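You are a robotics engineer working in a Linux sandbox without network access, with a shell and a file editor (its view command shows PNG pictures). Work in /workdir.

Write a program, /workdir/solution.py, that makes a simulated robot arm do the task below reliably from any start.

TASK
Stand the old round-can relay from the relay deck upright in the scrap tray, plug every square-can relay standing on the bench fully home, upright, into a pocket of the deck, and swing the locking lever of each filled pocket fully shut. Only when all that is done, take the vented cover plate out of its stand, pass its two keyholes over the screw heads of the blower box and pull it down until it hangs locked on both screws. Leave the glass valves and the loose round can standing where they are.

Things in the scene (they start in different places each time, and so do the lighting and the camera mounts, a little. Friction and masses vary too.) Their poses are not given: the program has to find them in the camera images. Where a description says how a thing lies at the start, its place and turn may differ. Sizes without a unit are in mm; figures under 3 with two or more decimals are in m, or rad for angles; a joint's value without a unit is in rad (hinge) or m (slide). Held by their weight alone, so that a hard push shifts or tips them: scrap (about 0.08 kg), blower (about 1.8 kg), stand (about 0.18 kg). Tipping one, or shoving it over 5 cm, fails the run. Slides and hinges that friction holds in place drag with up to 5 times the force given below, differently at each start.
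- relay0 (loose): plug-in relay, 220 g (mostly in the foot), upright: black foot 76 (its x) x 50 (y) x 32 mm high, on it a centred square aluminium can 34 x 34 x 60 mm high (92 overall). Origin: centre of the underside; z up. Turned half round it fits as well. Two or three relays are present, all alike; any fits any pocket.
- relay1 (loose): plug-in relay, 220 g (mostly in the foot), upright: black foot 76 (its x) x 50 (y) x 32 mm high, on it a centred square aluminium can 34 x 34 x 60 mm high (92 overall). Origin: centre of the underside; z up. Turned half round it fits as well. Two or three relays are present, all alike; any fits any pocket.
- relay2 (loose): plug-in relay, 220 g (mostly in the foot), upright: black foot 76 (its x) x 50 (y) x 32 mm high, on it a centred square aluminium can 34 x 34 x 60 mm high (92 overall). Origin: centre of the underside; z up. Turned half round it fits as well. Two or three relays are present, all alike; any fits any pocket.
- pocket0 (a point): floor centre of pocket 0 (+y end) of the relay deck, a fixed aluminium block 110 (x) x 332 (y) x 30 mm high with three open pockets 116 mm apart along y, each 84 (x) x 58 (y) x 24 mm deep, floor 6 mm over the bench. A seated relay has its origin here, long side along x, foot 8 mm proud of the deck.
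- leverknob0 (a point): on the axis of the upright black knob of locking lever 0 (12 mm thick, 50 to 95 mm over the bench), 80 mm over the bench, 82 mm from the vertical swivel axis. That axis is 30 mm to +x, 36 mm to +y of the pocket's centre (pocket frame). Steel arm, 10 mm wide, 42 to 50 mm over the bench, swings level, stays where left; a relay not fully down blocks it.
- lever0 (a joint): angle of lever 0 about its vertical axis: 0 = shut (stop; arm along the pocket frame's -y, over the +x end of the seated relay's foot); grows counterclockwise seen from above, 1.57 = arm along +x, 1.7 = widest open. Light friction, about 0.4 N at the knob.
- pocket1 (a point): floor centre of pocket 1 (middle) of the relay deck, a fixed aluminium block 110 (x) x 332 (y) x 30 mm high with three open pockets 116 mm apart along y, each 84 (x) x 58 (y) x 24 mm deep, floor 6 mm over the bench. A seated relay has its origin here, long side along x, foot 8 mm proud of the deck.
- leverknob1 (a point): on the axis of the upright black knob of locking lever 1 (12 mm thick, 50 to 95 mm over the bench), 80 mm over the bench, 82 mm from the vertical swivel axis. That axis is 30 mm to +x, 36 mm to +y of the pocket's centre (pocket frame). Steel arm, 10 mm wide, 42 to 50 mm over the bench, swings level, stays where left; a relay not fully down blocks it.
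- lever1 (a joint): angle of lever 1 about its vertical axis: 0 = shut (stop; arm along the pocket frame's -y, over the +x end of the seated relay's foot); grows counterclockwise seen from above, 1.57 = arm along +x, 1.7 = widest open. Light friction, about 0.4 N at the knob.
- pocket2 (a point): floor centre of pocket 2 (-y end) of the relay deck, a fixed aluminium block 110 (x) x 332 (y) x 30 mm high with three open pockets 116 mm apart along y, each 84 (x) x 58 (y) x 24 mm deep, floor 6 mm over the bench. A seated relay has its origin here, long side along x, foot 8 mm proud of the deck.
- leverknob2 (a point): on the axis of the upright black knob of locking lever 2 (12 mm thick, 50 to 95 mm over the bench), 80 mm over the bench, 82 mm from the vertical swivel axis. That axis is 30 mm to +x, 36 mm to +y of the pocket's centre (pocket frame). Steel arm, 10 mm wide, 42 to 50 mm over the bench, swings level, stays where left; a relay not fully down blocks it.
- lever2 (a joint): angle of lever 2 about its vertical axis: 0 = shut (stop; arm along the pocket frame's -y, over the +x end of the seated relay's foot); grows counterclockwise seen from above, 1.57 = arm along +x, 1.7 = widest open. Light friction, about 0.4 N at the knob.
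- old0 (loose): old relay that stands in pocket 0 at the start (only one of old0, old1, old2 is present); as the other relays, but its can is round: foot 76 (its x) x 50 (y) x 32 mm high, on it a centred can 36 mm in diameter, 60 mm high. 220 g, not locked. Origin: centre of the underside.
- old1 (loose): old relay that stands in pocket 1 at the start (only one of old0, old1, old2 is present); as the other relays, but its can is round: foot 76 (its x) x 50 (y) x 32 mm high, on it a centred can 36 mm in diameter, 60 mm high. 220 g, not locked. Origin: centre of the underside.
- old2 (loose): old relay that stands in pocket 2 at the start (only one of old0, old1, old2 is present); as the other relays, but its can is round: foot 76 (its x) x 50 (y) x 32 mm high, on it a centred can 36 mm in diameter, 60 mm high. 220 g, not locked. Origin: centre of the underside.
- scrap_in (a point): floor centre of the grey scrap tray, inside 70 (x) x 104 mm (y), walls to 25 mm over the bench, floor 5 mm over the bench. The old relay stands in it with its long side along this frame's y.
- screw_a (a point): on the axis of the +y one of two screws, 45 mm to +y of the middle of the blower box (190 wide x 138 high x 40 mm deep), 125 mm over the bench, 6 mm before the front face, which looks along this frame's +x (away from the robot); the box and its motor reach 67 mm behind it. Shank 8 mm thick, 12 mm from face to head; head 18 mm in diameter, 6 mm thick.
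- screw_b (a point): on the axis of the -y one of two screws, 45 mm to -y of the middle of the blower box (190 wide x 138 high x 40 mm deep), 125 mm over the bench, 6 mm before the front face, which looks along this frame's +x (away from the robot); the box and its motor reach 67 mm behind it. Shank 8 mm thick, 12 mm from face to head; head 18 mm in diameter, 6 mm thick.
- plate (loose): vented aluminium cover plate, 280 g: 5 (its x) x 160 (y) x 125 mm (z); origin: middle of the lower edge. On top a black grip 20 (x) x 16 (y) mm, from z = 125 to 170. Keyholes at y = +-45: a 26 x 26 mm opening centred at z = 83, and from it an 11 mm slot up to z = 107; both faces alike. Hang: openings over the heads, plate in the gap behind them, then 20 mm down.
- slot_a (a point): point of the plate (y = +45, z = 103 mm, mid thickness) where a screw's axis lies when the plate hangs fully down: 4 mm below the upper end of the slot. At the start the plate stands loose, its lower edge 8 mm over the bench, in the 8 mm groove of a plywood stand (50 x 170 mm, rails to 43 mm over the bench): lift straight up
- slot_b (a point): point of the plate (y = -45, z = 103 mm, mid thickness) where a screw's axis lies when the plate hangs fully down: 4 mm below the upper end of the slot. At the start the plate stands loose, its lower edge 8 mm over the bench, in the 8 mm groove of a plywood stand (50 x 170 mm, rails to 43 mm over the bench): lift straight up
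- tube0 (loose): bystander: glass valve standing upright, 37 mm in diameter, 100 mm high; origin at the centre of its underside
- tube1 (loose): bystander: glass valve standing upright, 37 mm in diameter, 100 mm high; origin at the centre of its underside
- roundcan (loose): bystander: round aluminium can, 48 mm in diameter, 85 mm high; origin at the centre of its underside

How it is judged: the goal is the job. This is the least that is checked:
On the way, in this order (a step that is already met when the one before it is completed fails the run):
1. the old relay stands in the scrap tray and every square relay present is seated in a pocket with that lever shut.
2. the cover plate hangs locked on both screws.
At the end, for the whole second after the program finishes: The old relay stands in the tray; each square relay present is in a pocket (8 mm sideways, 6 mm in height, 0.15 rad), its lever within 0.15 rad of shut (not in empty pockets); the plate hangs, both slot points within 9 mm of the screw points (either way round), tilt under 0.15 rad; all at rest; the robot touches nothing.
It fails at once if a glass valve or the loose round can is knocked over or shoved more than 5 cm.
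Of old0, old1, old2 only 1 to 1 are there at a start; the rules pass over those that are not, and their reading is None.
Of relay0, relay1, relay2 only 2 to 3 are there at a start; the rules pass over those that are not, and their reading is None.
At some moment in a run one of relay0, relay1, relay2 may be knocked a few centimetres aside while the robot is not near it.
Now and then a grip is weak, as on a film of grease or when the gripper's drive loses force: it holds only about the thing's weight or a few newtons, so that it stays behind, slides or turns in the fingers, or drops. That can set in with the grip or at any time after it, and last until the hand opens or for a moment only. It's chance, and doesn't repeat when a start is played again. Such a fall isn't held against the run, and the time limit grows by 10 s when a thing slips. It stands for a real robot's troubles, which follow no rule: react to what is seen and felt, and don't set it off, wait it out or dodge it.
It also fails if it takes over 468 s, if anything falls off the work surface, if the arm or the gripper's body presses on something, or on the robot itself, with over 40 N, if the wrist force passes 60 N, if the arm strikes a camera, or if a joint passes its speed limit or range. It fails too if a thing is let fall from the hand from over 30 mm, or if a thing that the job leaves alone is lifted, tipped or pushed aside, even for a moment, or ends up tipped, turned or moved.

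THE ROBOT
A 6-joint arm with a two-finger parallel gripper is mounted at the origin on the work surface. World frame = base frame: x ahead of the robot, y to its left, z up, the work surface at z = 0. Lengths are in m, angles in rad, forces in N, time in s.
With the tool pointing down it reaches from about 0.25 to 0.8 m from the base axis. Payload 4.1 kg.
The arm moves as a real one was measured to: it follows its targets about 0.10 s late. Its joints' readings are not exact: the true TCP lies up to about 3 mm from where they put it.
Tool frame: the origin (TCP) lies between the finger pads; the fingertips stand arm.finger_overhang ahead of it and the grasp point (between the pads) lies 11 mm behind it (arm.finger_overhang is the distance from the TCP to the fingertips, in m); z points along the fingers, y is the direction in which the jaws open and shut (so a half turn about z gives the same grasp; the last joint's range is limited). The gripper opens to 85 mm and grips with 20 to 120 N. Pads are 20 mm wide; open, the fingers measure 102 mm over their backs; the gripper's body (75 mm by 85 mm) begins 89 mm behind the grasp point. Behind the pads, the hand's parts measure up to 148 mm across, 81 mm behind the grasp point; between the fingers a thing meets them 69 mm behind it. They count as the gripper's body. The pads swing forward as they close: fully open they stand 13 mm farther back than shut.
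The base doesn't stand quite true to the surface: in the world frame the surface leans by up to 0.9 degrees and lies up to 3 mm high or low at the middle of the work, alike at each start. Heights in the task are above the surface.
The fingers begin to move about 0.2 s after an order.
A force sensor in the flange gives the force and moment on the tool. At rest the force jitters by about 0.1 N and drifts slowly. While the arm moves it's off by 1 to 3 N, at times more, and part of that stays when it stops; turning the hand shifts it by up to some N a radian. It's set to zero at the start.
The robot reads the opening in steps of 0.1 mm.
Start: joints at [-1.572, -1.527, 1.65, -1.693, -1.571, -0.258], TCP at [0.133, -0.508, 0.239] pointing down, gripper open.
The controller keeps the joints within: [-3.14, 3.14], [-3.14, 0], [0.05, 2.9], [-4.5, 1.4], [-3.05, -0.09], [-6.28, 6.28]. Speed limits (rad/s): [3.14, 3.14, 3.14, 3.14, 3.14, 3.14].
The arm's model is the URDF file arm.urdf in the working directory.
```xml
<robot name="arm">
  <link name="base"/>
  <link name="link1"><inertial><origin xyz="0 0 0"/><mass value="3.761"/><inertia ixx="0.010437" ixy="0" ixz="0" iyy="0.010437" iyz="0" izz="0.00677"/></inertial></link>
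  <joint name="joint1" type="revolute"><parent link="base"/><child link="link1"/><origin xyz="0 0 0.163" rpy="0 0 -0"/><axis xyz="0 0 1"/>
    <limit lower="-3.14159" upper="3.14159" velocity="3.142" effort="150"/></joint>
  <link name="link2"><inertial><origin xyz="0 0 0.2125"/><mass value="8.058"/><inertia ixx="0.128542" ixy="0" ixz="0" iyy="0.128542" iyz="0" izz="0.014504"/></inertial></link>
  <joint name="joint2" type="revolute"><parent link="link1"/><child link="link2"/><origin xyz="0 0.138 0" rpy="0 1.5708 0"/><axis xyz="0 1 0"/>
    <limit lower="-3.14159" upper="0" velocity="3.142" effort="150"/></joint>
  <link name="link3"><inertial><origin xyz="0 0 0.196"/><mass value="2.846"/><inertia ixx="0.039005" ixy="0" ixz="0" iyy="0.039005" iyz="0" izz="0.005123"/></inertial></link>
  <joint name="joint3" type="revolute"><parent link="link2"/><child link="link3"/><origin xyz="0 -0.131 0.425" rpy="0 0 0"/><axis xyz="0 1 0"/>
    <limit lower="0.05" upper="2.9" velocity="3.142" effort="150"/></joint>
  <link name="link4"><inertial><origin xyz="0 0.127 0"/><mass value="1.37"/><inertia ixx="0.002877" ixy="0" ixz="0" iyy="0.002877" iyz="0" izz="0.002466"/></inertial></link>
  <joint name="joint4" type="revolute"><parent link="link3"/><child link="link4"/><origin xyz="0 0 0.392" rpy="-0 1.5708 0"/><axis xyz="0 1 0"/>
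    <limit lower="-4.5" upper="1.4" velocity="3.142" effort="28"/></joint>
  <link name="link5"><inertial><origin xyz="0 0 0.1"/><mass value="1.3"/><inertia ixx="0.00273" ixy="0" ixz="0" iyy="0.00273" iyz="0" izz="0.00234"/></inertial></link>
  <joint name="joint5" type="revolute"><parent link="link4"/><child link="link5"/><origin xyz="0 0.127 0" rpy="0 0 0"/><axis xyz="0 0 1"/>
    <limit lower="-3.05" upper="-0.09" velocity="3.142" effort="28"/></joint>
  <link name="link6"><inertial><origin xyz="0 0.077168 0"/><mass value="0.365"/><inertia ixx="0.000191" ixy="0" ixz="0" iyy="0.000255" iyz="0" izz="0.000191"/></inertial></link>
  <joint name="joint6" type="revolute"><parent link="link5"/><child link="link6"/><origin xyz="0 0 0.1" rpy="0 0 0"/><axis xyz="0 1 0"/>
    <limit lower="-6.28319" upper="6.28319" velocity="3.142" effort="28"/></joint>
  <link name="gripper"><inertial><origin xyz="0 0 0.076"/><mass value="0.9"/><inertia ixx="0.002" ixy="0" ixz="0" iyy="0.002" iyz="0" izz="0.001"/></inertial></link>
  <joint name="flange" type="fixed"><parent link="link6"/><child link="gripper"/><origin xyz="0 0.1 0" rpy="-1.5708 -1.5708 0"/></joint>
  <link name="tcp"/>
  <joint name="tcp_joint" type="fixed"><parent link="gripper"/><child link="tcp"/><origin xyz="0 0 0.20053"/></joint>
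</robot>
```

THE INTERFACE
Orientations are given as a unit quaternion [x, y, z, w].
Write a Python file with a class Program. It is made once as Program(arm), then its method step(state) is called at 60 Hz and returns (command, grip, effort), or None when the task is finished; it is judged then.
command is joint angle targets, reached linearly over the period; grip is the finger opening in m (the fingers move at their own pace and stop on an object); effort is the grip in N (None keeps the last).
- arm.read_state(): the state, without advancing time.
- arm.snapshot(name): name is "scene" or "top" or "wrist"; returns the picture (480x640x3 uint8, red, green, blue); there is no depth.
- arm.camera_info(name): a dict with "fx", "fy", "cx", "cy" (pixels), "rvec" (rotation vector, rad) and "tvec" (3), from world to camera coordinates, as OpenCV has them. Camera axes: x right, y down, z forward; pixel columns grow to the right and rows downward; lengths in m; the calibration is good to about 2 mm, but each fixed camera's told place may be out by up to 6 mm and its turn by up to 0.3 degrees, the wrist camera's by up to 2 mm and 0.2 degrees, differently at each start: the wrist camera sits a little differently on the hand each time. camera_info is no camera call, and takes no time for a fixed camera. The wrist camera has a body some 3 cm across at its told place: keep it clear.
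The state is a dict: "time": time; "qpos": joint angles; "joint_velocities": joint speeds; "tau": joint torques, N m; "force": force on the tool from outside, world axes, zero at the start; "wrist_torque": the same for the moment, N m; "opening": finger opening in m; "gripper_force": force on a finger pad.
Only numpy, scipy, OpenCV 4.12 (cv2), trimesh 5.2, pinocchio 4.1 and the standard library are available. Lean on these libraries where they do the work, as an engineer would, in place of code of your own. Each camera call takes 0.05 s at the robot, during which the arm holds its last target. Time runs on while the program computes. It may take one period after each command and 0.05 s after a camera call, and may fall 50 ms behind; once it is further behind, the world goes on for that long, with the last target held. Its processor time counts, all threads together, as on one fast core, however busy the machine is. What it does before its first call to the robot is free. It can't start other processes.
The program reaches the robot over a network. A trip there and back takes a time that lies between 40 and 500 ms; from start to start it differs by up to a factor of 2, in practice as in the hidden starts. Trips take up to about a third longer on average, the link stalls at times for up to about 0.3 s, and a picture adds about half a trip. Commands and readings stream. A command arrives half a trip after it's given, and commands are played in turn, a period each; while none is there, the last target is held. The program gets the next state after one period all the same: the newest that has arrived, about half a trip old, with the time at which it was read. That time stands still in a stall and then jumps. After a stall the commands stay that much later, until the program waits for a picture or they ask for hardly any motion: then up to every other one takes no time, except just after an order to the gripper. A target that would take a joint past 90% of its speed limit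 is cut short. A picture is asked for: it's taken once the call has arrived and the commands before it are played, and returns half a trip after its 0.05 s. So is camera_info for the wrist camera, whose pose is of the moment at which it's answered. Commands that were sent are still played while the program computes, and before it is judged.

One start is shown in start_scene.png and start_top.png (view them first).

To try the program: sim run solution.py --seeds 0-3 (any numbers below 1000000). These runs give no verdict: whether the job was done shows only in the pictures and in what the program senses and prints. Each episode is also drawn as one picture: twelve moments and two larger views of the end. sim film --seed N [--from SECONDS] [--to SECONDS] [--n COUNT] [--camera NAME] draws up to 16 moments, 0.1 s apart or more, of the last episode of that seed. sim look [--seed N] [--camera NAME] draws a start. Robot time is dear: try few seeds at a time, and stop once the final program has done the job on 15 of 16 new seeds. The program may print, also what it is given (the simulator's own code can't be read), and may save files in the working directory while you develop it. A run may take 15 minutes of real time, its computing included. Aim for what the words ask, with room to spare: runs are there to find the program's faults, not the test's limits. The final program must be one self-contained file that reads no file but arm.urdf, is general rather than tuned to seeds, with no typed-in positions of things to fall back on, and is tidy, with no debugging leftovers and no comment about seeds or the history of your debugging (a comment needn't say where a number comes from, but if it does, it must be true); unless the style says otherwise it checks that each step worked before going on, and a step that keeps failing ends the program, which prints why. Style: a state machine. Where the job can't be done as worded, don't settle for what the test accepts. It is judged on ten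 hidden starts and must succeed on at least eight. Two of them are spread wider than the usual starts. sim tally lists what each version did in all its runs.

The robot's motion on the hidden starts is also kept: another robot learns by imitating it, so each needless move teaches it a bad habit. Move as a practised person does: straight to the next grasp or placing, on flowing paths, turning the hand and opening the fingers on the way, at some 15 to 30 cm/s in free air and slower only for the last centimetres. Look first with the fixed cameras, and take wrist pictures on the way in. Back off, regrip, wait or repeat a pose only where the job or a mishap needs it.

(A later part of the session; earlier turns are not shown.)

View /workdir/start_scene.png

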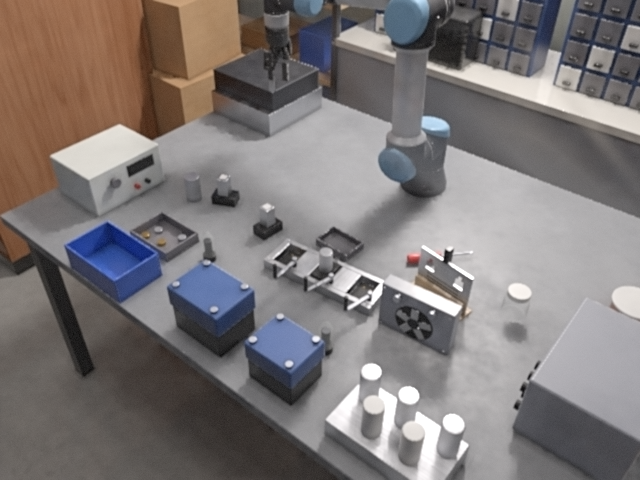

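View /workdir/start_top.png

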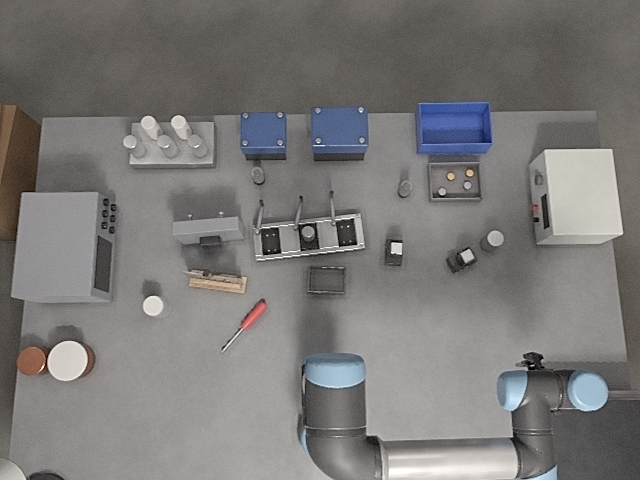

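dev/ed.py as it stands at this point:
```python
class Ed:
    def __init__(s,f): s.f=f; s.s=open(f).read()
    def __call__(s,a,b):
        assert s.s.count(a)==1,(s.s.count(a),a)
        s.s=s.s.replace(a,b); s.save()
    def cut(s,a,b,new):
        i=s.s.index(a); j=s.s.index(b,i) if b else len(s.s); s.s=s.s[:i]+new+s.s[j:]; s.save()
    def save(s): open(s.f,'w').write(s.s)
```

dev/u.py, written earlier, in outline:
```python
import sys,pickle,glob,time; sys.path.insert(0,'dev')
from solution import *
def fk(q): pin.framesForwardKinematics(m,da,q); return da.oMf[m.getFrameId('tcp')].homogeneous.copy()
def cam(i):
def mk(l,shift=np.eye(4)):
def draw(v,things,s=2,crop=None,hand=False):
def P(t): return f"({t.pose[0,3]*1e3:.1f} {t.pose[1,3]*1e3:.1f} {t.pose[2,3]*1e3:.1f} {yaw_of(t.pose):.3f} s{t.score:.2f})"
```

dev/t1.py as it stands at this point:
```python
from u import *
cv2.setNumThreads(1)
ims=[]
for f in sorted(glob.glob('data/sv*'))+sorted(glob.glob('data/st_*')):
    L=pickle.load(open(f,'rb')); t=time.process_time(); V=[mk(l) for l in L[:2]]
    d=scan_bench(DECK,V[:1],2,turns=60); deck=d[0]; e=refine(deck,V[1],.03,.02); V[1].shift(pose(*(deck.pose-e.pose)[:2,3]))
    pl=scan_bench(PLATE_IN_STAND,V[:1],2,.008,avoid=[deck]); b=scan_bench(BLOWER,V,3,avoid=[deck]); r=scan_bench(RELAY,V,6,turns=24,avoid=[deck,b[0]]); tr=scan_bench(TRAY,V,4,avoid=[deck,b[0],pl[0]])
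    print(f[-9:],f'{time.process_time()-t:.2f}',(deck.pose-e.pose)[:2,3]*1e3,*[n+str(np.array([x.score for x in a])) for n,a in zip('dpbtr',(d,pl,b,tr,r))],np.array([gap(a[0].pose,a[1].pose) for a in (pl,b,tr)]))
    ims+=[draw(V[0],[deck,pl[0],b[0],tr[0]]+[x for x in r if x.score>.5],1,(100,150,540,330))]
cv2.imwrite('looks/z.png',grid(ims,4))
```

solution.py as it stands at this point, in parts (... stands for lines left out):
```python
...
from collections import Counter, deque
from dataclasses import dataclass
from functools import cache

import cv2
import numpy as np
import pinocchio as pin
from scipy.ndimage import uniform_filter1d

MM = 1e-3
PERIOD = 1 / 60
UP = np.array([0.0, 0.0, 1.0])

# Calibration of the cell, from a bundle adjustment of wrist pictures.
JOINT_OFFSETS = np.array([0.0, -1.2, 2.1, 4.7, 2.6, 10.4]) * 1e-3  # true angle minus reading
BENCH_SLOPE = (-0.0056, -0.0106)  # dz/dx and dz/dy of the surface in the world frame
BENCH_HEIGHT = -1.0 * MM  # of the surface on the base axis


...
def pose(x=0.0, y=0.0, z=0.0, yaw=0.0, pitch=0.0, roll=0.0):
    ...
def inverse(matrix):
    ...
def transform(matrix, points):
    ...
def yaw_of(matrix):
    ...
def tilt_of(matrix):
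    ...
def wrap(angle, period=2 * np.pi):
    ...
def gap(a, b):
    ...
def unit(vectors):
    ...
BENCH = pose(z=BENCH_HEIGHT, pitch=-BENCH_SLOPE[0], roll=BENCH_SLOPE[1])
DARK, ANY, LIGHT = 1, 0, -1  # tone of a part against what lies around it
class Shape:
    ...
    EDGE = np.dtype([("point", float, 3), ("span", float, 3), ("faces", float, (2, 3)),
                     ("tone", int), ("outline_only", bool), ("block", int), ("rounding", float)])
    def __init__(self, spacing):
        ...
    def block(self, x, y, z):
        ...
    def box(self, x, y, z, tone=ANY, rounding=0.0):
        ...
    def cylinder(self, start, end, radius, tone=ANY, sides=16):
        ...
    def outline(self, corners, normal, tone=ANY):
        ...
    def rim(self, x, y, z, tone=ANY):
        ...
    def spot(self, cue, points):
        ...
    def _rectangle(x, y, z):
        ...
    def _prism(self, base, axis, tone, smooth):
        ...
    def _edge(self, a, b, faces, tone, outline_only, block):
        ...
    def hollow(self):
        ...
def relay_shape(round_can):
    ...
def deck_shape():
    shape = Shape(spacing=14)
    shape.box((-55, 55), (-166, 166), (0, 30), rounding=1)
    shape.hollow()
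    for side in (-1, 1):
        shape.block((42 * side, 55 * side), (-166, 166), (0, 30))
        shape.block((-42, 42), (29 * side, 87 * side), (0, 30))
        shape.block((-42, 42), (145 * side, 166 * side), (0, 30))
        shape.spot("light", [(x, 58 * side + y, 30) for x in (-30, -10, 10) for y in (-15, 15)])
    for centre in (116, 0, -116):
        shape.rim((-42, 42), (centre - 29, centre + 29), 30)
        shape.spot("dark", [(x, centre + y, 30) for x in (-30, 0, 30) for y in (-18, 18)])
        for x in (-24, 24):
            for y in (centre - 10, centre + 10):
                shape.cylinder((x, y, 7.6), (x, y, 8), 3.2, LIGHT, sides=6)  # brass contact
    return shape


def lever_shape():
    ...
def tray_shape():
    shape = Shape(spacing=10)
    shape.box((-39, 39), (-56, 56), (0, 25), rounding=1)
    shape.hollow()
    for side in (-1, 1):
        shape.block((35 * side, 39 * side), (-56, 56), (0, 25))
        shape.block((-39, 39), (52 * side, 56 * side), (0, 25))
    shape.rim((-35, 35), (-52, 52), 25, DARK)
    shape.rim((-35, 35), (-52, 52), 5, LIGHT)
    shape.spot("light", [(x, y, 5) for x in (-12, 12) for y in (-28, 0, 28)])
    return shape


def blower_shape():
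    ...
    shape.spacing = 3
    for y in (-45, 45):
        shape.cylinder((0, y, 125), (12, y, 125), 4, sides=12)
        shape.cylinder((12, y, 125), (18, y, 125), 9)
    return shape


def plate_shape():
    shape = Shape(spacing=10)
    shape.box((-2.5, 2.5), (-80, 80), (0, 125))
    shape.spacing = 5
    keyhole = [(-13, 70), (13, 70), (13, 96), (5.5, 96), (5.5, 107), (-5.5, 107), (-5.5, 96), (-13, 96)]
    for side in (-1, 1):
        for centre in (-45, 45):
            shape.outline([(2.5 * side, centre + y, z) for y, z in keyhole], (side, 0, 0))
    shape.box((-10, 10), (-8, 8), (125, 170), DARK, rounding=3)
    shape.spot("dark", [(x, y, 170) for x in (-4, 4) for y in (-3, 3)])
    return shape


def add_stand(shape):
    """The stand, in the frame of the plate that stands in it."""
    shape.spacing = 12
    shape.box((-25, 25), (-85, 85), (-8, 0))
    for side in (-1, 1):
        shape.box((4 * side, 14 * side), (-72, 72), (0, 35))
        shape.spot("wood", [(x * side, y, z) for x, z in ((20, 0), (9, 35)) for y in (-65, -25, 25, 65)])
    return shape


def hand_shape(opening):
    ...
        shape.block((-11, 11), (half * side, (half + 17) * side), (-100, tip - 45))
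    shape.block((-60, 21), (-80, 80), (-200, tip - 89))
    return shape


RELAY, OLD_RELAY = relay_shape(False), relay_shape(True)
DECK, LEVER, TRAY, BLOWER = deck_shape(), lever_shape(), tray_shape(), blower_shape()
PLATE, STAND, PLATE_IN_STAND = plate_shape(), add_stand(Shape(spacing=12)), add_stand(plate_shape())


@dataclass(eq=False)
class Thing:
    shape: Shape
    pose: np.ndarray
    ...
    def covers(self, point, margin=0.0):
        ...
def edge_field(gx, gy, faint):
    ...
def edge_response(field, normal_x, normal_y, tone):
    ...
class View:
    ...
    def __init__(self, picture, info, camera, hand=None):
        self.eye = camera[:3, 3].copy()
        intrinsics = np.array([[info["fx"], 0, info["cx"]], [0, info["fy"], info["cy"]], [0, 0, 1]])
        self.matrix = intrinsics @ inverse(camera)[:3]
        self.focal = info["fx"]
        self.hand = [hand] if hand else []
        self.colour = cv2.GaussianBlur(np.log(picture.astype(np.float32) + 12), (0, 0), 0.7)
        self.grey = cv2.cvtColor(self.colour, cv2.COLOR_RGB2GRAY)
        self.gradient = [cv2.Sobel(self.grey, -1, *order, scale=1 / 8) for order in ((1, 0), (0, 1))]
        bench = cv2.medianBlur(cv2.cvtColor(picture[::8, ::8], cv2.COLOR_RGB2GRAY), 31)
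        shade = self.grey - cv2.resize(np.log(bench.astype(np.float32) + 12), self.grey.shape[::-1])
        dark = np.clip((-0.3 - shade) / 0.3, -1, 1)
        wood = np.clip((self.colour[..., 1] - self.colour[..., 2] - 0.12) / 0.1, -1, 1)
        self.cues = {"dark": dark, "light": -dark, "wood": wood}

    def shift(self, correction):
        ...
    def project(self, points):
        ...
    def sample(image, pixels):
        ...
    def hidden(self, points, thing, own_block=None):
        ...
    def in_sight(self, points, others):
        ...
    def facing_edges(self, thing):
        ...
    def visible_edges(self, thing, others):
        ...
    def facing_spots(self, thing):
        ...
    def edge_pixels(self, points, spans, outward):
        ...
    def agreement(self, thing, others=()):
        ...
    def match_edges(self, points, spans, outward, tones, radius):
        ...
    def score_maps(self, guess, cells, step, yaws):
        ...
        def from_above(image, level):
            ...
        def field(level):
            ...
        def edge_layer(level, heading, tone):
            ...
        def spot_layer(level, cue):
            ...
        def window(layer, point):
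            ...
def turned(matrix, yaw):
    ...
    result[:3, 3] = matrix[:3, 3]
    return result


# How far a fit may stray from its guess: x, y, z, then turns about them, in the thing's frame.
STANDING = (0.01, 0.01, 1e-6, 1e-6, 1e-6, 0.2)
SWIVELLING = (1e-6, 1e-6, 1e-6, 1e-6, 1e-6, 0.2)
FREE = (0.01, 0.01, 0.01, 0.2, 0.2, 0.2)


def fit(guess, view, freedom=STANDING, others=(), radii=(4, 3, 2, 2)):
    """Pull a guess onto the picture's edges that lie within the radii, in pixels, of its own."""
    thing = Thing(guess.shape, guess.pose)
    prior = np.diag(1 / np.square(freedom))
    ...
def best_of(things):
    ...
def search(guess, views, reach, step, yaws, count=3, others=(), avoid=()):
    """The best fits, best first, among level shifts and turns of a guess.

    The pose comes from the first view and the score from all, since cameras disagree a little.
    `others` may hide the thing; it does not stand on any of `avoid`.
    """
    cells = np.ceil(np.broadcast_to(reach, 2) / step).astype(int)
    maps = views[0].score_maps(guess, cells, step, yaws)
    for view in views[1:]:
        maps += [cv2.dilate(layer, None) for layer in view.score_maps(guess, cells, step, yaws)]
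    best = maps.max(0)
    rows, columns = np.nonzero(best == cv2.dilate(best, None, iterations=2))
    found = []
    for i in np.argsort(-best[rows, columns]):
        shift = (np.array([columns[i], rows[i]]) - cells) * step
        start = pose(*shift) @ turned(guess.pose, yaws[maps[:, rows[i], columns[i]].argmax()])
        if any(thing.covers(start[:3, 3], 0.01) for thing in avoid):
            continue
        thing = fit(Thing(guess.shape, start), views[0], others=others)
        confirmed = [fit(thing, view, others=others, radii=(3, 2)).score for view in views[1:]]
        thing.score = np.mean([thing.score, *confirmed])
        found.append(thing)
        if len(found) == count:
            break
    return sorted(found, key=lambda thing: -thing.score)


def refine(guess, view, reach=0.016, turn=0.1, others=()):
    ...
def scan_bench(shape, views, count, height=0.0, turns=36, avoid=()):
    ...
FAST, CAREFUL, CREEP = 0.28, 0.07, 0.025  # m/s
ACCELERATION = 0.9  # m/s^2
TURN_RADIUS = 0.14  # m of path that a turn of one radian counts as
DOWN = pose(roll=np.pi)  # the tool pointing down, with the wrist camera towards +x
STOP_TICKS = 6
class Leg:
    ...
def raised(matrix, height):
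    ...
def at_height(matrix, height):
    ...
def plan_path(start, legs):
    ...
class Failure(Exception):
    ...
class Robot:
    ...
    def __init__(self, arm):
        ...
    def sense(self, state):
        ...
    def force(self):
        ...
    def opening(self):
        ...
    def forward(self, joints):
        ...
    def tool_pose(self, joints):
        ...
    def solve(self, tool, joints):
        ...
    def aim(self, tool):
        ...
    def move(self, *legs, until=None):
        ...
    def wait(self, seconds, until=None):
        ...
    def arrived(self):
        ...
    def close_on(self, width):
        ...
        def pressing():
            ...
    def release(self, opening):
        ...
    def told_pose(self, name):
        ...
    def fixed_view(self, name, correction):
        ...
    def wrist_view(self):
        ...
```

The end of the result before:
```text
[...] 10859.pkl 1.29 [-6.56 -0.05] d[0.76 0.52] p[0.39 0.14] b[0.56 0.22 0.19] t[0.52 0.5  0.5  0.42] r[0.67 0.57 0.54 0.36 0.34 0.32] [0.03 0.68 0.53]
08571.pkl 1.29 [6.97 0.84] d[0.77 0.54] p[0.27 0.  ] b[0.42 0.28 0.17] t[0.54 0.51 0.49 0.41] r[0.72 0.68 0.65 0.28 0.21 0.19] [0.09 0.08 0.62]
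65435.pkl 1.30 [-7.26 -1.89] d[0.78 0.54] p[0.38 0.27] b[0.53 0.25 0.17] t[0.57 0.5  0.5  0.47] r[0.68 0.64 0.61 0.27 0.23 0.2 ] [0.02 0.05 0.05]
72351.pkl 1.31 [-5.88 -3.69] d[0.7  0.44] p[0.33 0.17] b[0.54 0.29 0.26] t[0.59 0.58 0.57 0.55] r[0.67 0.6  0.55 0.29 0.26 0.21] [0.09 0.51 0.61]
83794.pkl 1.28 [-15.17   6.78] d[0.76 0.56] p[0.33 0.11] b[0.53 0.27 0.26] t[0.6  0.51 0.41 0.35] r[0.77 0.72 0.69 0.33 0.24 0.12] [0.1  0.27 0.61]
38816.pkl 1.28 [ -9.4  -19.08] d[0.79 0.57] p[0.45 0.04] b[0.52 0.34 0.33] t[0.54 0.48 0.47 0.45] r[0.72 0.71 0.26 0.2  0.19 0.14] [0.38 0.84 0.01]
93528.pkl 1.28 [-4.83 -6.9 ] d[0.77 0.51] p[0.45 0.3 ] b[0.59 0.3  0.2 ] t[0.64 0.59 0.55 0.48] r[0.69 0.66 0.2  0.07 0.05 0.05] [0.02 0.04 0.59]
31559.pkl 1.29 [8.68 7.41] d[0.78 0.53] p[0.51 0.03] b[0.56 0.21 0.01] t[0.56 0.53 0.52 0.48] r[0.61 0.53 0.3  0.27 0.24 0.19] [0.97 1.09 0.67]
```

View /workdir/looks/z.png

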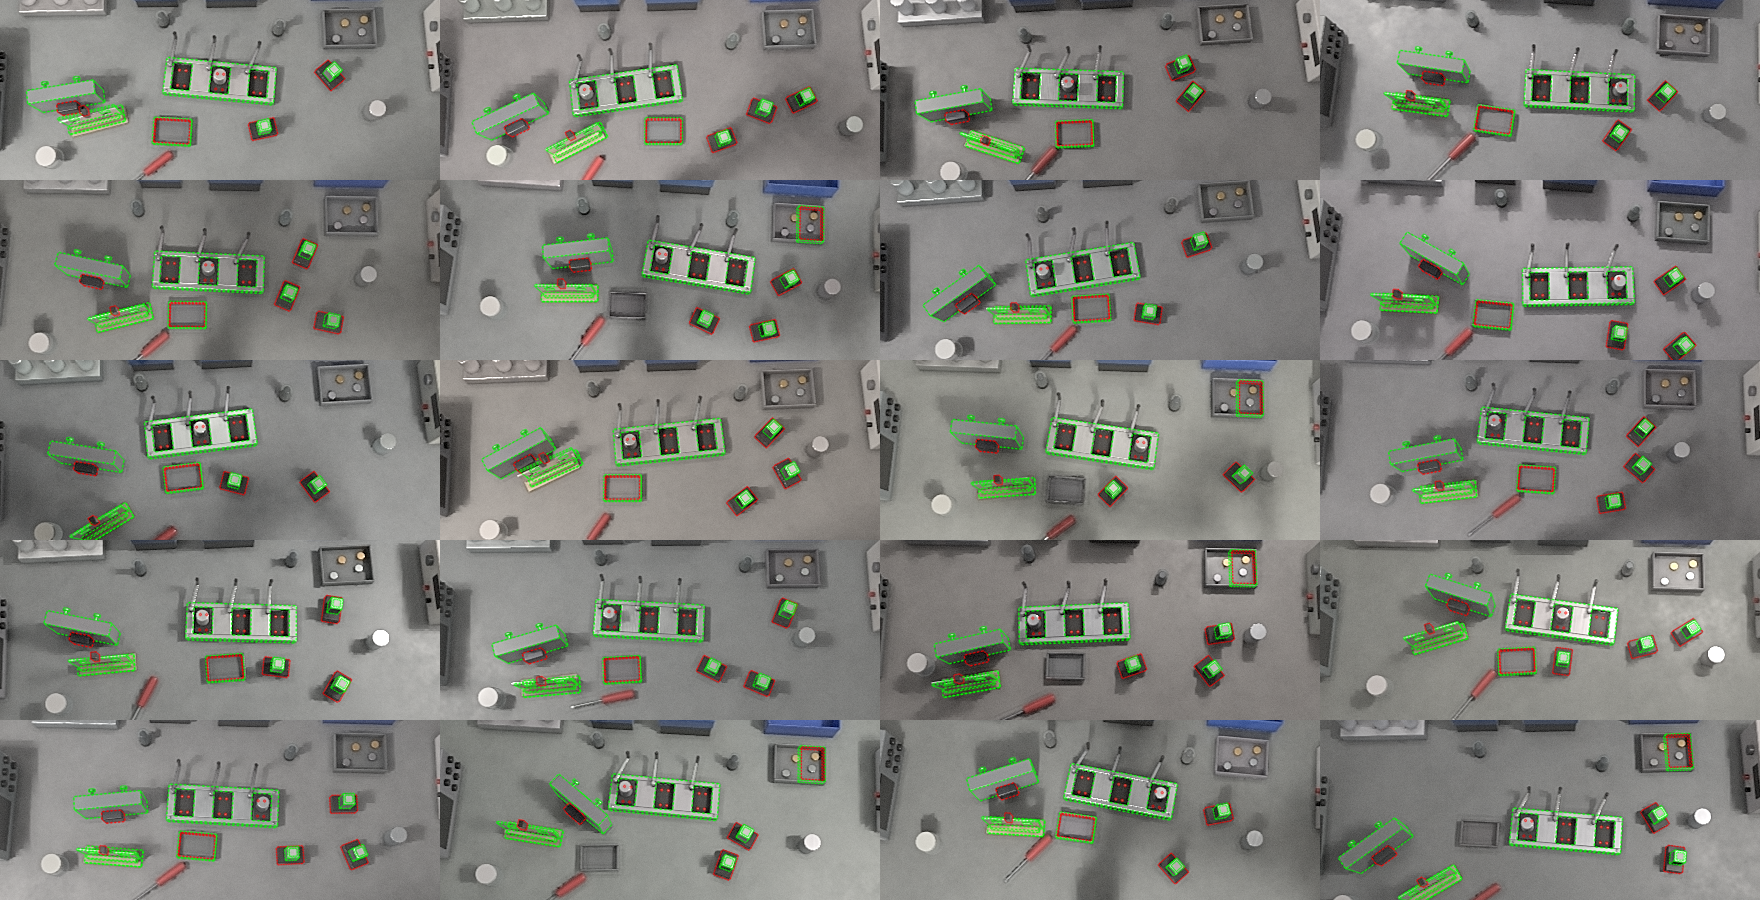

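```bash
cd /workdir; python3 - <<'E'
import sys; sys.path.insert(0,'dev')
from ed import Ed
R=Ed('solution.py')
R("        if any(thing.covers(start[:3, 3], 0.01) for thing in avoid):","        if gap(start, np.eye(4)) > REACH or any(thing.covers(start[:3, 3], 0.01) for thing in avoid):")
R("PERIOD = 1 / 60\n","PERIOD = 1 / 60\nREACH = 0.79\n")
R("""        wood = np.clip((self.colour[..., 1] - self.colour[..., 2] - 0.12) / 0.1, -1, 1)""","""        yellow = self.colour[..., 1] - self.colour[..., 2]
        wood = np.clip((yellow - np.median(yellow[::8, ::8]) - 0.08) / 0.08, -1, 1)""")
R("def plate_shape():","def plate_shape(keyholes):")
R("    for side in (-1, 1):\n        for centre in (-45, 45):","    for side in (-1, 1) if keyholes else ():\n        for centre in (-45, 45):")
R("PLATE, STAND, PLATE_IN_STAND = plate_shape(), add_stand(Shape(spacing=12)), add_stand(plate_shape())","PLATE, STAND = plate_shape(keyholes=True), add_stand(Shape(spacing=12))\nPLATE_IN_STAND = add_stand(plate_shape(keyholes=False))")
R("shape.box((4 * side, 14 * side)","shape.block((4 * side, 14 * side)")
R.s+='''

# ---------------------------------------------------------------- the job

POCKETS = [pose(0, y * MM, 6 * MM) for y in (116, 0, -116)]  # in the deck's frame
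SWIVEL = pose(30 * MM, 36 * MM, -6 * MM)  # in a pocket's frame
TRAY_SEAT = pose(z=5 * MM, yaw=np.pi / 2)
LEVER_LENGTH, KNOB_WIDTH, KNOB_OPENING = 82 * MM, 12 * MM, 26 * MM
PLATE_HUNG = pose(7 * MM, 0, 22 * MM)  # in the blower's frame
KEYHOLE_DROP = 20 * MM

# Where the tool is, in the thing's frame, when it holds it. A relay is gripped along its long
# side, so that the open fingers stay over its foot, clear of whatever stands next to it.
RELAY_GRASP = pose(z=66 * MM, yaw=-np.pi / 2) @ DOWN
PLATE_GRASP = pose(z=143 * MM) @ DOWN
WIDTH = {RELAY: 34 * MM, OLD_RELAY: 36 * MM, PLATE: 16 * MM}
RELAY_OPENING, PLATE_OPENING = 56 * MM, 40 * MM
RELAY_EFFORT, PLATE_EFFORT = 30.0, 40.0

OVER_RELAYS, OVER_BLOWER, OVER_PLATE = 0.125, 0.165, 0.215  # heights that pass over these
SEEN = 0.42  # agreement from which a thing counts as seen
MAX_TRIES = 4


def turned_near(matrix, yaw):
    """A pose, or the same turned half round: whichever is nearer to a yaw."""
    return matrix if abs(wrap(yaw_of(matrix) - yaw)) <= np.pi / 2 else turned(matrix, np.pi)


class Program:
    """A state machine: each state is a generator that returns the next state, or None at the end."""

    def __init__(self, arm):
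        cv2.setNumThreads(1)
        self.robot = Robot(arm)
        self.mishaps = Counter()
        self.corrections = {"top": np.eye(4), "scene": np.eye(4)}
        self.deck = self.tray = self.blower = self.plate = self.old = None
        self.levers, self.loose, self.seated = [], [], {}
        self.relay = self.pocket = None
        self.machine = self.run()

    def step(self, state):
        self.robot.sense(state)
        try:
            next(self.machine)
        except StopIteration:
            return None
        return self.robot.joints, self.robot.grip, self.robot.effort

    def run(self):
        state = self.survey
        try:
            while state:
                state = yield from state()
            print("Done.")
        except Failure as failure:
            print(f"Stopped in {state.__name__}: {failure}.")

    def mishap(self, what):
        print(f"{self.robot.state['time']:.1f} s: {what}.")
        self.mishaps[what] += 1
        if self.mishaps[what] >= MAX_TRIES:
            raise Failure(f"{what}, {MAX_TRIES} times")

    def others(self, *excepted):
        things = [self.deck, self.tray, self.blower, self.plate, self.old,
                  *self.levers, *self.loose, *self.seated.values()]
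        return [thing for thing in things if thing not in excepted]

    def seat(self, pocket):
        return self.deck.pose @ POCKETS[pocket]

    def lever_angle(self, pocket):
        return wrap(yaw_of(self.levers[pocket].pose) - yaw_of(self.deck.pose))

    def read_lever(self, pocket, view):
        lever, swivel = self.levers[pocket], self.seat(pocket) @ SWIVEL
        near = [thing for thing in self.others(lever, self.deck) if gap(thing.pose, swivel) < 0.1]
        guesses = [Thing(LEVER, turned(swivel, angle)) for angle in np.arange(0, 1.75, 0.03)]
        guesses.sort(key=lambda guess: -view.agreement(guess, near))
        found = best_of(fit(guess, view, SWIVELLING, near, (3, 2)) for guess in guesses[:3])
        lever.score = found.score
        if found.score > SEEN:
            lever.pose = found.pose

    def align_on_deck(self, view):
        """Carry the wrist camera's better measure of the deck over to all that the fixed cameras saw."""
        deck = refine(self.deck, view, 0.02, 0.02, self.others(self.deck))
        if deck.score < SEEN:
            raise Failure("the wrist camera does not see the deck")
        shift = pose(*(deck.pose - self.deck.pose)[:2, 3])
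        for thing in self.others():
            thing.pose = shift @ thing.pose
        self.corrections = {name: shift @ correction for name, correction in self.corrections.items()}
        self.deck.pose = deck.pose

    def see_in_hand(self, view, shape, grasp):
        """The thing between the fingers, which may have slid or swung in them."""
        tool = view.hand[0].pose
        expected = Thing(shape, tool @ inverse(grasp))
        free = best_of(fit(Thing(shape, tool @ pose(z=slid) @ inverse(grasp)), view, HELD, radii=(8, 5, 3, 2))
                       for slid in np.arange(0, 0.035, 0.008))
        if free.score < 0.5:
            swung = (tool @ pose(z=-0.011, pitch=pitch) @ pose(z=0.011 + slid) @ inverse(grasp)
                     for pitch in (-0.3, -0.2, -0.1, 0.1, 0.2, 0.3) for slid in (0, 0.01, 0.02))
            free = best_of([free, *(fit(Thing(shape, guess), view, HELD, radii=(8, 5, 3, 2)) for guess in swung)])
        return free

    # ---- states

    def survey(self):
        """Find everything in the fixed cameras."""
        views = top, scene = [self.robot.fixed_view(*camera) for camera in self.corrections.items()]
        self.deck = deck = scan_bench(DECK, [top], 2, turns=60)[0]
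        self.corrections["scene"] = pose(*(deck.pose - refine(deck, scene, 0.03, 0.02).pose)[:2, 3])
        scene.shift(self.corrections["scene"])
        self.plate = scan_bench(PLATE_IN_STAND, [top], 3, height=8 * MM, avoid=[deck])[0]
        self.blower = scan_bench(BLOWER, views, 3, avoid=[deck])[0]
        for relay in scan_bench(RELAY, views, 6, turns=24, avoid=[deck, self.blower]):
            if relay.score > SEEN and all(gap(relay.pose, known.pose) > 0.04 for known in self.loose):
                self.loose.append(relay)
        self.tray = scan_bench(TRAY, views, 4, avoid=[deck, self.blower, self.plate, *self.loose])[0]
        self.old = best_of(fit(Thing(OLD_RELAY, self.seat(pocket)), top) for pocket in range(3))
        for name in ("deck", "plate", "blower", "tray", "old"):
            if getattr(self, name).score < SEEN / 2:
                raise Failure(f"not found: {name}")
        self.levers = [Thing(LEVER, turned(self.seat(pocket) @ SWIVEL, np.pi / 2)) for pocket in range(3)]
        self.relay = self.old
        yield
        return self.pick_relay

    def next_job(self):
        if not self.loose:
            return self.pick_plate
        self.relay = min(self.loose, key=lambda relay: gap(relay.pose, self.robot.tool))
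        free = sorted(set(range(3)) - set(self.seated), key=lambda pocket: gap(self.seat(pocket), self.relay.pose))
        self.pocket = free[0]
        return self.pick_relay

    def target(self):
        """Where the current relay is to stand."""
        if self.relay is self.old:
            return turned_near(self.tray.pose @ TRAY_SEAT, np.pi / 2)
        return self.seat(self.pocket)

    def pick_relay(self):
        robot, relay = self.robot, self.relay
        robot.grip, robot.effort = RELAY_OPENING, RELAY_EFFORT
        midway = (yaw_of(robot.tool @ inverse(RELAY_GRASP)) + 2 * yaw_of(self.target())) / 3
        relay.pose = turned_near(relay.pose, midway)
        lookout = at_height(relay.pose @ RELAY_GRASP, 0.16) @ pose(x=-0.02)
        yield from robot.move(Leg(at_height(robot.tool, max(robot.tool[2, 3], 0.14))), Leg(lookout))
        view = yield from robot.wrist_view()
        if relay is self.old:
            self.align_on_deck(view)
        found = refine(relay, view, 0.012, 0.15, self.others(relay))
        if found.score < 0.55 and relay is not self.old:
            found = best_of([found, refine(relay, view, 0.07, np.pi / 2, self.others(relay))])
        if found.score < SEEN:
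            raise Failure("relay not seen")
        relay.pose = found.pose
        grasp = relay.pose @ RELAY_GRASP
        yield from robot.move(Leg(raised(grasp, 0.055), blend=0.025), Leg(grasp, 0.12))
        if not (yield from robot.close_on(WIDTH[relay.shape])):
            raise Failure("no grasp")
        return self.place_relay

    def place_relay(self):
        robot, relay = self.robot, self.relay

        def lost():
            return robot.opening < WIDTH[relay.shape] - 6 * MM

        goal = self.target() @ RELAY_GRASP
        cruise = OVER_RELAYS + RELAY_GRASP[2, 3]
        if (yield from robot.move(Leg(at_height(robot.tool, cruise)), Leg(at_height(goal, cruise), blend=0.04),
                                  Leg(raised(goal, 0.075)), until=lost)):
            yield from robot.wrist_view()
            raise Failure("dropped")
        view = yield from robot.wrist_view()
        held = self.see_in_hand(view, relay.shape, RELAY_GRASP)
        if held.score < SEEN:
            raise Failure("not in hand")
        relay.pose = held.pose
        holder = self.tray if relay is self.old else self.deck
        seen = refine(holder, view, 0.012, 0.05, self.others(holder)) if relay is self.old else fit(holder, view, others=self.others(holder), radii=(6, 4, 3, 2))
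        if seen.score > SEEN:
            holder.pose = seen.pose
        if relay is not self.old:
            self.read_lever(self.pocket, view)
        goal = self.target() @ inverse(held.pose) @ view.hand[0].pose
        rest = robot.force
        jammed = yield from robot.move(Leg(raised(goal, 0.04), 0.15, 0.012), Leg(raised(goal, 0.006), CAREFUL, 0),
                                       Leg(raised(goal, -0.001), CREEP), until=lambda: robot.force[2] - rest[2] > 10)
        yield from robot.wait(1, robot.arrived)
        yield from robot.release(RELAY_OPENING)
        relay.pose = self.target()
        if relay is self.old:
            return self.next_job()
        self.loose.remove(relay)
        self.seated[self.pocket] = relay
        return self.shut_lever

    def shut_lever(self):
        """Take the knob loosely between the fingers and lead it round to its stop."""
        robot, swivel = self.robot, self.seat(self.pocket) @ SWIVEL

        def at_knob(angle):
            return swivel @ pose(yaw=angle) @ pose(0, -LEVER_LENGTH, 0.078, -np.pi / 2) @ DOWN

        def narrow_when_clear():
            if robot.tool[2, 3] > 0.105:
                robot.grip = KNOB_OPENING

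        angle = self.lever_angle(self.pocket)
        shut = -(KNOB_OPENING - KNOB_WIDTH) / 2 / LEVER_LENGTH
        arc = [Leg(at_knob(a), 0.24) for a in np.linspace(angle, shut + 0.05, 12)[1:]]
        yield from robot.move(Leg(at_height(robot.tool, OVER_RELAYS), blend=0.025),
                              Leg(at_height(at_knob(angle), OVER_RELAYS), blend=0.025),
                              Leg(at_knob(angle), 0.15, 0.012), *arc, Leg(at_knob(shut - 0.01), 2 * CREEP), until=narrow_when_clear)
        yield from robot.wait(1, robot.arrived)
        self.levers[self.pocket].pose = swivel
        return self.next_job()

    def pick_plate(self):
        robot = self.robot
        robot.grip, robot.effort = PLATE_OPENING, PLATE_EFFORT
        middle = (self.plate.pose[:2, 3] + self.blower.pose[:2, 3]) / 2
        yaw = (yaw_of(self.plate.pose) + yaw_of(self.blower.pose)) / 2
        lookout = pose(*middle, 0.28, yaw) @ DOWN @ pose(-0.055, -0.019)
        yield from robot.move(Leg(at_height(robot.tool, OVER_PLATE), blend=0.08), Leg(lookout))
        view = yield from robot.wrist_view()
        top = robot.fixed_view("top", self.corrections["top"])
        for pocket in range(3):
            self.read_lever(pocket, top)
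        self.blower = refine(self.blower, view, others=[self.plate])
        both = refine(self.plate, view, others=[self.blower])
        self.plate = fit(Thing(PLATE, both.pose), view, others=[self.blower, Thing(STAND, both.pose)])
        grasp = self.plate.pose @ PLATE_GRASP
        yield from robot.move(Leg(raised(grasp, 0.065), blend=0.025), Leg(grasp, 0.12))
        if not (yield from robot.close_on(WIDTH[PLATE])):
            raise Failure("no grasp")
        return self.hang_plate

    def hang_plate(self):
        robot = self.robot

        def lost():
            return robot.opening < WIDTH[PLATE] - 6 * MM

        hung = self.blower.pose @ PLATE_HUNG
        threaded = raised(hung, KEYHOLE_DROP)
        before = threaded @ pose(x=0.024)
        cruise = OVER_BLOWER + PLATE_GRASP[2, 3]
        if (yield from robot.move(Leg(at_height(robot.tool, cruise), blend=0.04), Leg(at_height(before @ PLATE_GRASP, cruise), blend=0.04),
                                  Leg(before @ PLATE_GRASP, 0.2), until=lost)):
            yield from robot.wrist_view()
            raise Failure("dropped")
        view = yield from robot.wrist_view()
        held = self.see_in_hand(view, PLATE, PLATE_GRASP)
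        if held.score < 0.3:
            raise Failure("not in hand")
        grasp = inverse(held.pose) @ view.hand[0].pose
        rest = robot.force
        if (yield from robot.move(Leg(threaded @ pose(x=0.017) @ grasp, CAREFUL, 0.003), Leg(threaded @ grasp, CREEP, 0.002), Leg(hung @ grasp, CREEP),
                                  until=lambda: np.linalg.norm(robot.force - rest) > 8)):
            print("jam")
        yield from robot.wait(1, robot.arrived)
        yield from robot.release(PLATE_OPENING)
        yield from robot.move(Leg(raised(robot.tool, 0.08)))
        view = yield from robot.wrist_view()
        robot.fixed_view("scene", self.corrections["scene"])
        self.plate = fit(Thing(PLATE, hung), view, HELD, [self.blower], (8, 5, 3, 2))
        print((inverse(hung) @ self.plate.pose)[:3, 3], self.plate.score)
'''
R("FREE = (0.01, 0.01, 0.01, 0.2, 0.2, 0.2)","HELD = (0.01, 0.01, 0.005, 0.01, 0.01, 0.1)")
E
cat > dev/hook.py <<'E'

# ======== dev logging
import pickle as _pk, time as _tm
_L={'v':[],'s':[],'e':[]}; _P=Program; _depth=[0]
def _f(t):
    n=[k for k,v in globals().items() if v is t.shape]; r=pin.rpy.matrixToRpy(t.pose[:3,:3])
    return f"{n[0] if n else '?'}({t.pose[0,3]*1e3:.1f} {t.pose[1,3]*1e3:.1f} {t.pose[2,3]*1e3:.1f} r{r[0]:.3f} p{r[1]:.3f} y{r[2]:.3f} s{t.score:.2f})"
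def _e(m): _L['e'].append(m)
_rf=refine
def refine(g,*a,**k):
    r=_rf(g,*a,**k); _e(f"   refine {_f(r)} moved {gap(g.pose,r.pose)*1e3:.1f}"); return r
class _Arm:
    def __init__(s,a): s.a=a
    def __getattr__(s,n): return getattr(s.a,n)
    def snapshot(s,n):
        s.last=s.a.snapshot(n); s.name=n; return s.last
_vi=View.__init__
def _init(s,picture,info,camera,hand=None):
    _vi(s,picture,info,camera,hand); _L['v'].append((picture,info,camera,hand and hand.pose,_R[0].opening)); _e(f"  view {len(_L['v'])-1} t={_R[0].state['time']:.2f}"+(f" lag {np.linalg.norm((hand.pose-_R[0].tool)[:3,3])*1e3:.2f}" if hand else " fixed"))
View.__init__=_init; _R=[]
class Program(_P):
    def __init__(s,arm):
        super().__init__(arm); _R.append(s.robot); s._n=None
    def see_in_hand(s,view,shape,grasp):
        r=super().see_in_hand(view,shape,grasp); _e('   inhand '+_f(Thing(shape,grasp@inverse(view.hand[0].pose)@r.pose,r.score))); return r
    def read_lever(s,p,v):
        r=super().read_lever(p,v); _e(f"   lever {p} {s.lever_angle(p):.3f} s{s.levers[p].score:.2f}"); return r
    def mishap(s,w):
        _e('  MISHAP '+w); return super().mishap(w)
    def _dump(s):
        n=f"{_tm.time_ns()//1000%10**9}"; _pk.dump(_L,open(f'data/run_{n}.pkl','wb')); print('LOG',n)
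    def step(s,st):
        try: r=super().step(st)
        except BaseException: s._dump(); raise
        g=s.machine.gi_yieldfrom; n=g and g.__name__
        if n!=s._n: s._n=n; _e(f"{st['time']:.2f} {n}")
        _L['s'].append(np.r_[st['time'],s.robot.tool[:3,3],s.robot.tool_pose(st['qpos'])[:3,3],st['force'],st['opening'],st['gripper_force'],s.robot.grip,st['wrist_torque']])
        if r is None: s._dump()
        elif '_inject' in globals(): r=_inject(s,st,r)
        return r
E
cat > dev/go.sh <<'E'
#!/bin/bash
cd /workdir; cat solution.py dev/hook.py $2 > dev/logged.py; sim run dev/logged.py --seeds $1 > /tmp/out.txt; grep -v "printed:\|LOG" /tmp/out.txt | sed 's/(forces smoothed.*limit)//'
awk '/^seed [0-9]+:/{s=$2; sub(":","",s)} /LOG/{system("mv data/run_"$2".pkl data/r"s".pkl")}' /tmp/out.txt
E
chmod +x dev/go.sh; cat >> dev/u.py <<'E'
def load(s):
    L=pickle.load(open(f'data/r{s}.pkl','rb')); L['s']=np.array(L['s']); return L
def vw(L,k):
    p,i,c,h,o=L['v'][k]; v=View(p,i,c,Thing(hand_shape(o),h) if h is not None else None); v.im=p; return v
E
cat > dev/ev.py <<'E'
from u import *
for s in sys.argv[1:]:
    L=load(s); print('==',s); print('\n'.join(L['e']))
cv2.imwrite('looks/z.png',grid([cv2.putText(cv2.resize(v[0][...,::-1],(400,300),interpolation=cv2.INTER_AREA),str(i),(5,20),0,.7,(0,255,255),2) for i,v in enumerate(L['v'])],4))
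E
OMP_NUM_THREADS=1 python3 dev/t1.py | cut -d']' -f3,5,7; dev/go.sh 0; python3 dev/ev.py 0
```

View /workdir/looks/z.png

```text
 p[0.52 0.37] t[0.57 0.49 0.34 0.31] [0.03 0.04 0.08
 p[0.63 0.2 ] t[0.6  0.42 0.41 0.37] [0.05 0.82 0.25
 p[0.5  0.25] t[0.64 0.37 0.36 0.32] [0.05 0.03 0.24
 p[0.68 0.14] t[0.6  0.42 0.35 0.33] [0.05 0.04 0.02
 p[0.52 0.07] t[0.6  0.32 0.32 0.31] [0.09 0.08 0.23
 p[0.6  0.11] t[0.43 0.32 0.31 0.27] [0.08 0.04 0.26
 p[0.59 0.17] t[0.56 0.44 0.42 0.34] [0.05 0.05 0.22
 p[0.68 0.12] t[0.59 0.41 0.4  0.36] [0.06 0.04 0.08
 p[0.7  0.18] t[0.67 0.45 0.36 0.33] [0.02 0.62 0.04
 p[0.41 0.33] t[0.62 0.45 0.39 0.38] [0.01 0.05 0.3 
 p[0.54 0.17] t[0.42 0.38 0.37 0.34] [0.05 0.05 0.39
 p[0.49 0.24] t[0.6  0.41 0.36 0.35] [0.05 0.04 0.26
 p[0.51 0.35] t[0.52 0.37 0.36 0.34] [0.03 0.68 0.24
 p[0.32 0.01] t[0.54 0.45 0.41 0.36] [0.09 0.08 0.27
 p[0.35 0.29] t[0.56 0.54 0.46 0.34] [0.01 0.05 0.01
 p[0.39 0.14] t[0.59 0.47 0.39 0.33] [0.08 0.51 0.02
 p[0.41 0.16] t[0.6  0.41 0.35 0.35] [0.1  0.68 0.22
 p[0.6  0.08] t[0.51 0.38 0.35 0.32] [0.15 0.04 0.35
 p[0.53 0.34] t[0.64 0.39 0.38 0.32] [0.02 0.04 0.16
 p[0.68 0.07] t[0.53 0.4  0.38 0.37] [0.05 0.77 0.12
seed 0: stopped at 3.71 s: the arm or the gripper's body pressed on something with over 40 N (arm wrist2 on table_c0) (3.71 s, 1.45 s of it while the program computed)
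  peaks : {'wrist_N': 10.81, 'joint_speed': 0.89}
seed 0 drawn, picture: /workdir/pics/film_25_0.png
1 run
Traceback (most recent call last):
  File "/workdir/dev/ev.py", line 3, in <module>
    L=load(s); print('==',s); print('\n'.join(L['e']))
  File "/workdir/dev/u.py", line 33, in load
    L=pickle.load(open(f'data/r{s}.pkl','rb')); L['s']=np.array(L['s']); return L
                  ~~~~^^^^^^^^^^^^^^^^^^^^^^^
FileNotFoundError: [Errno 2] No such file or directory: 'data/r0.pkl'
```

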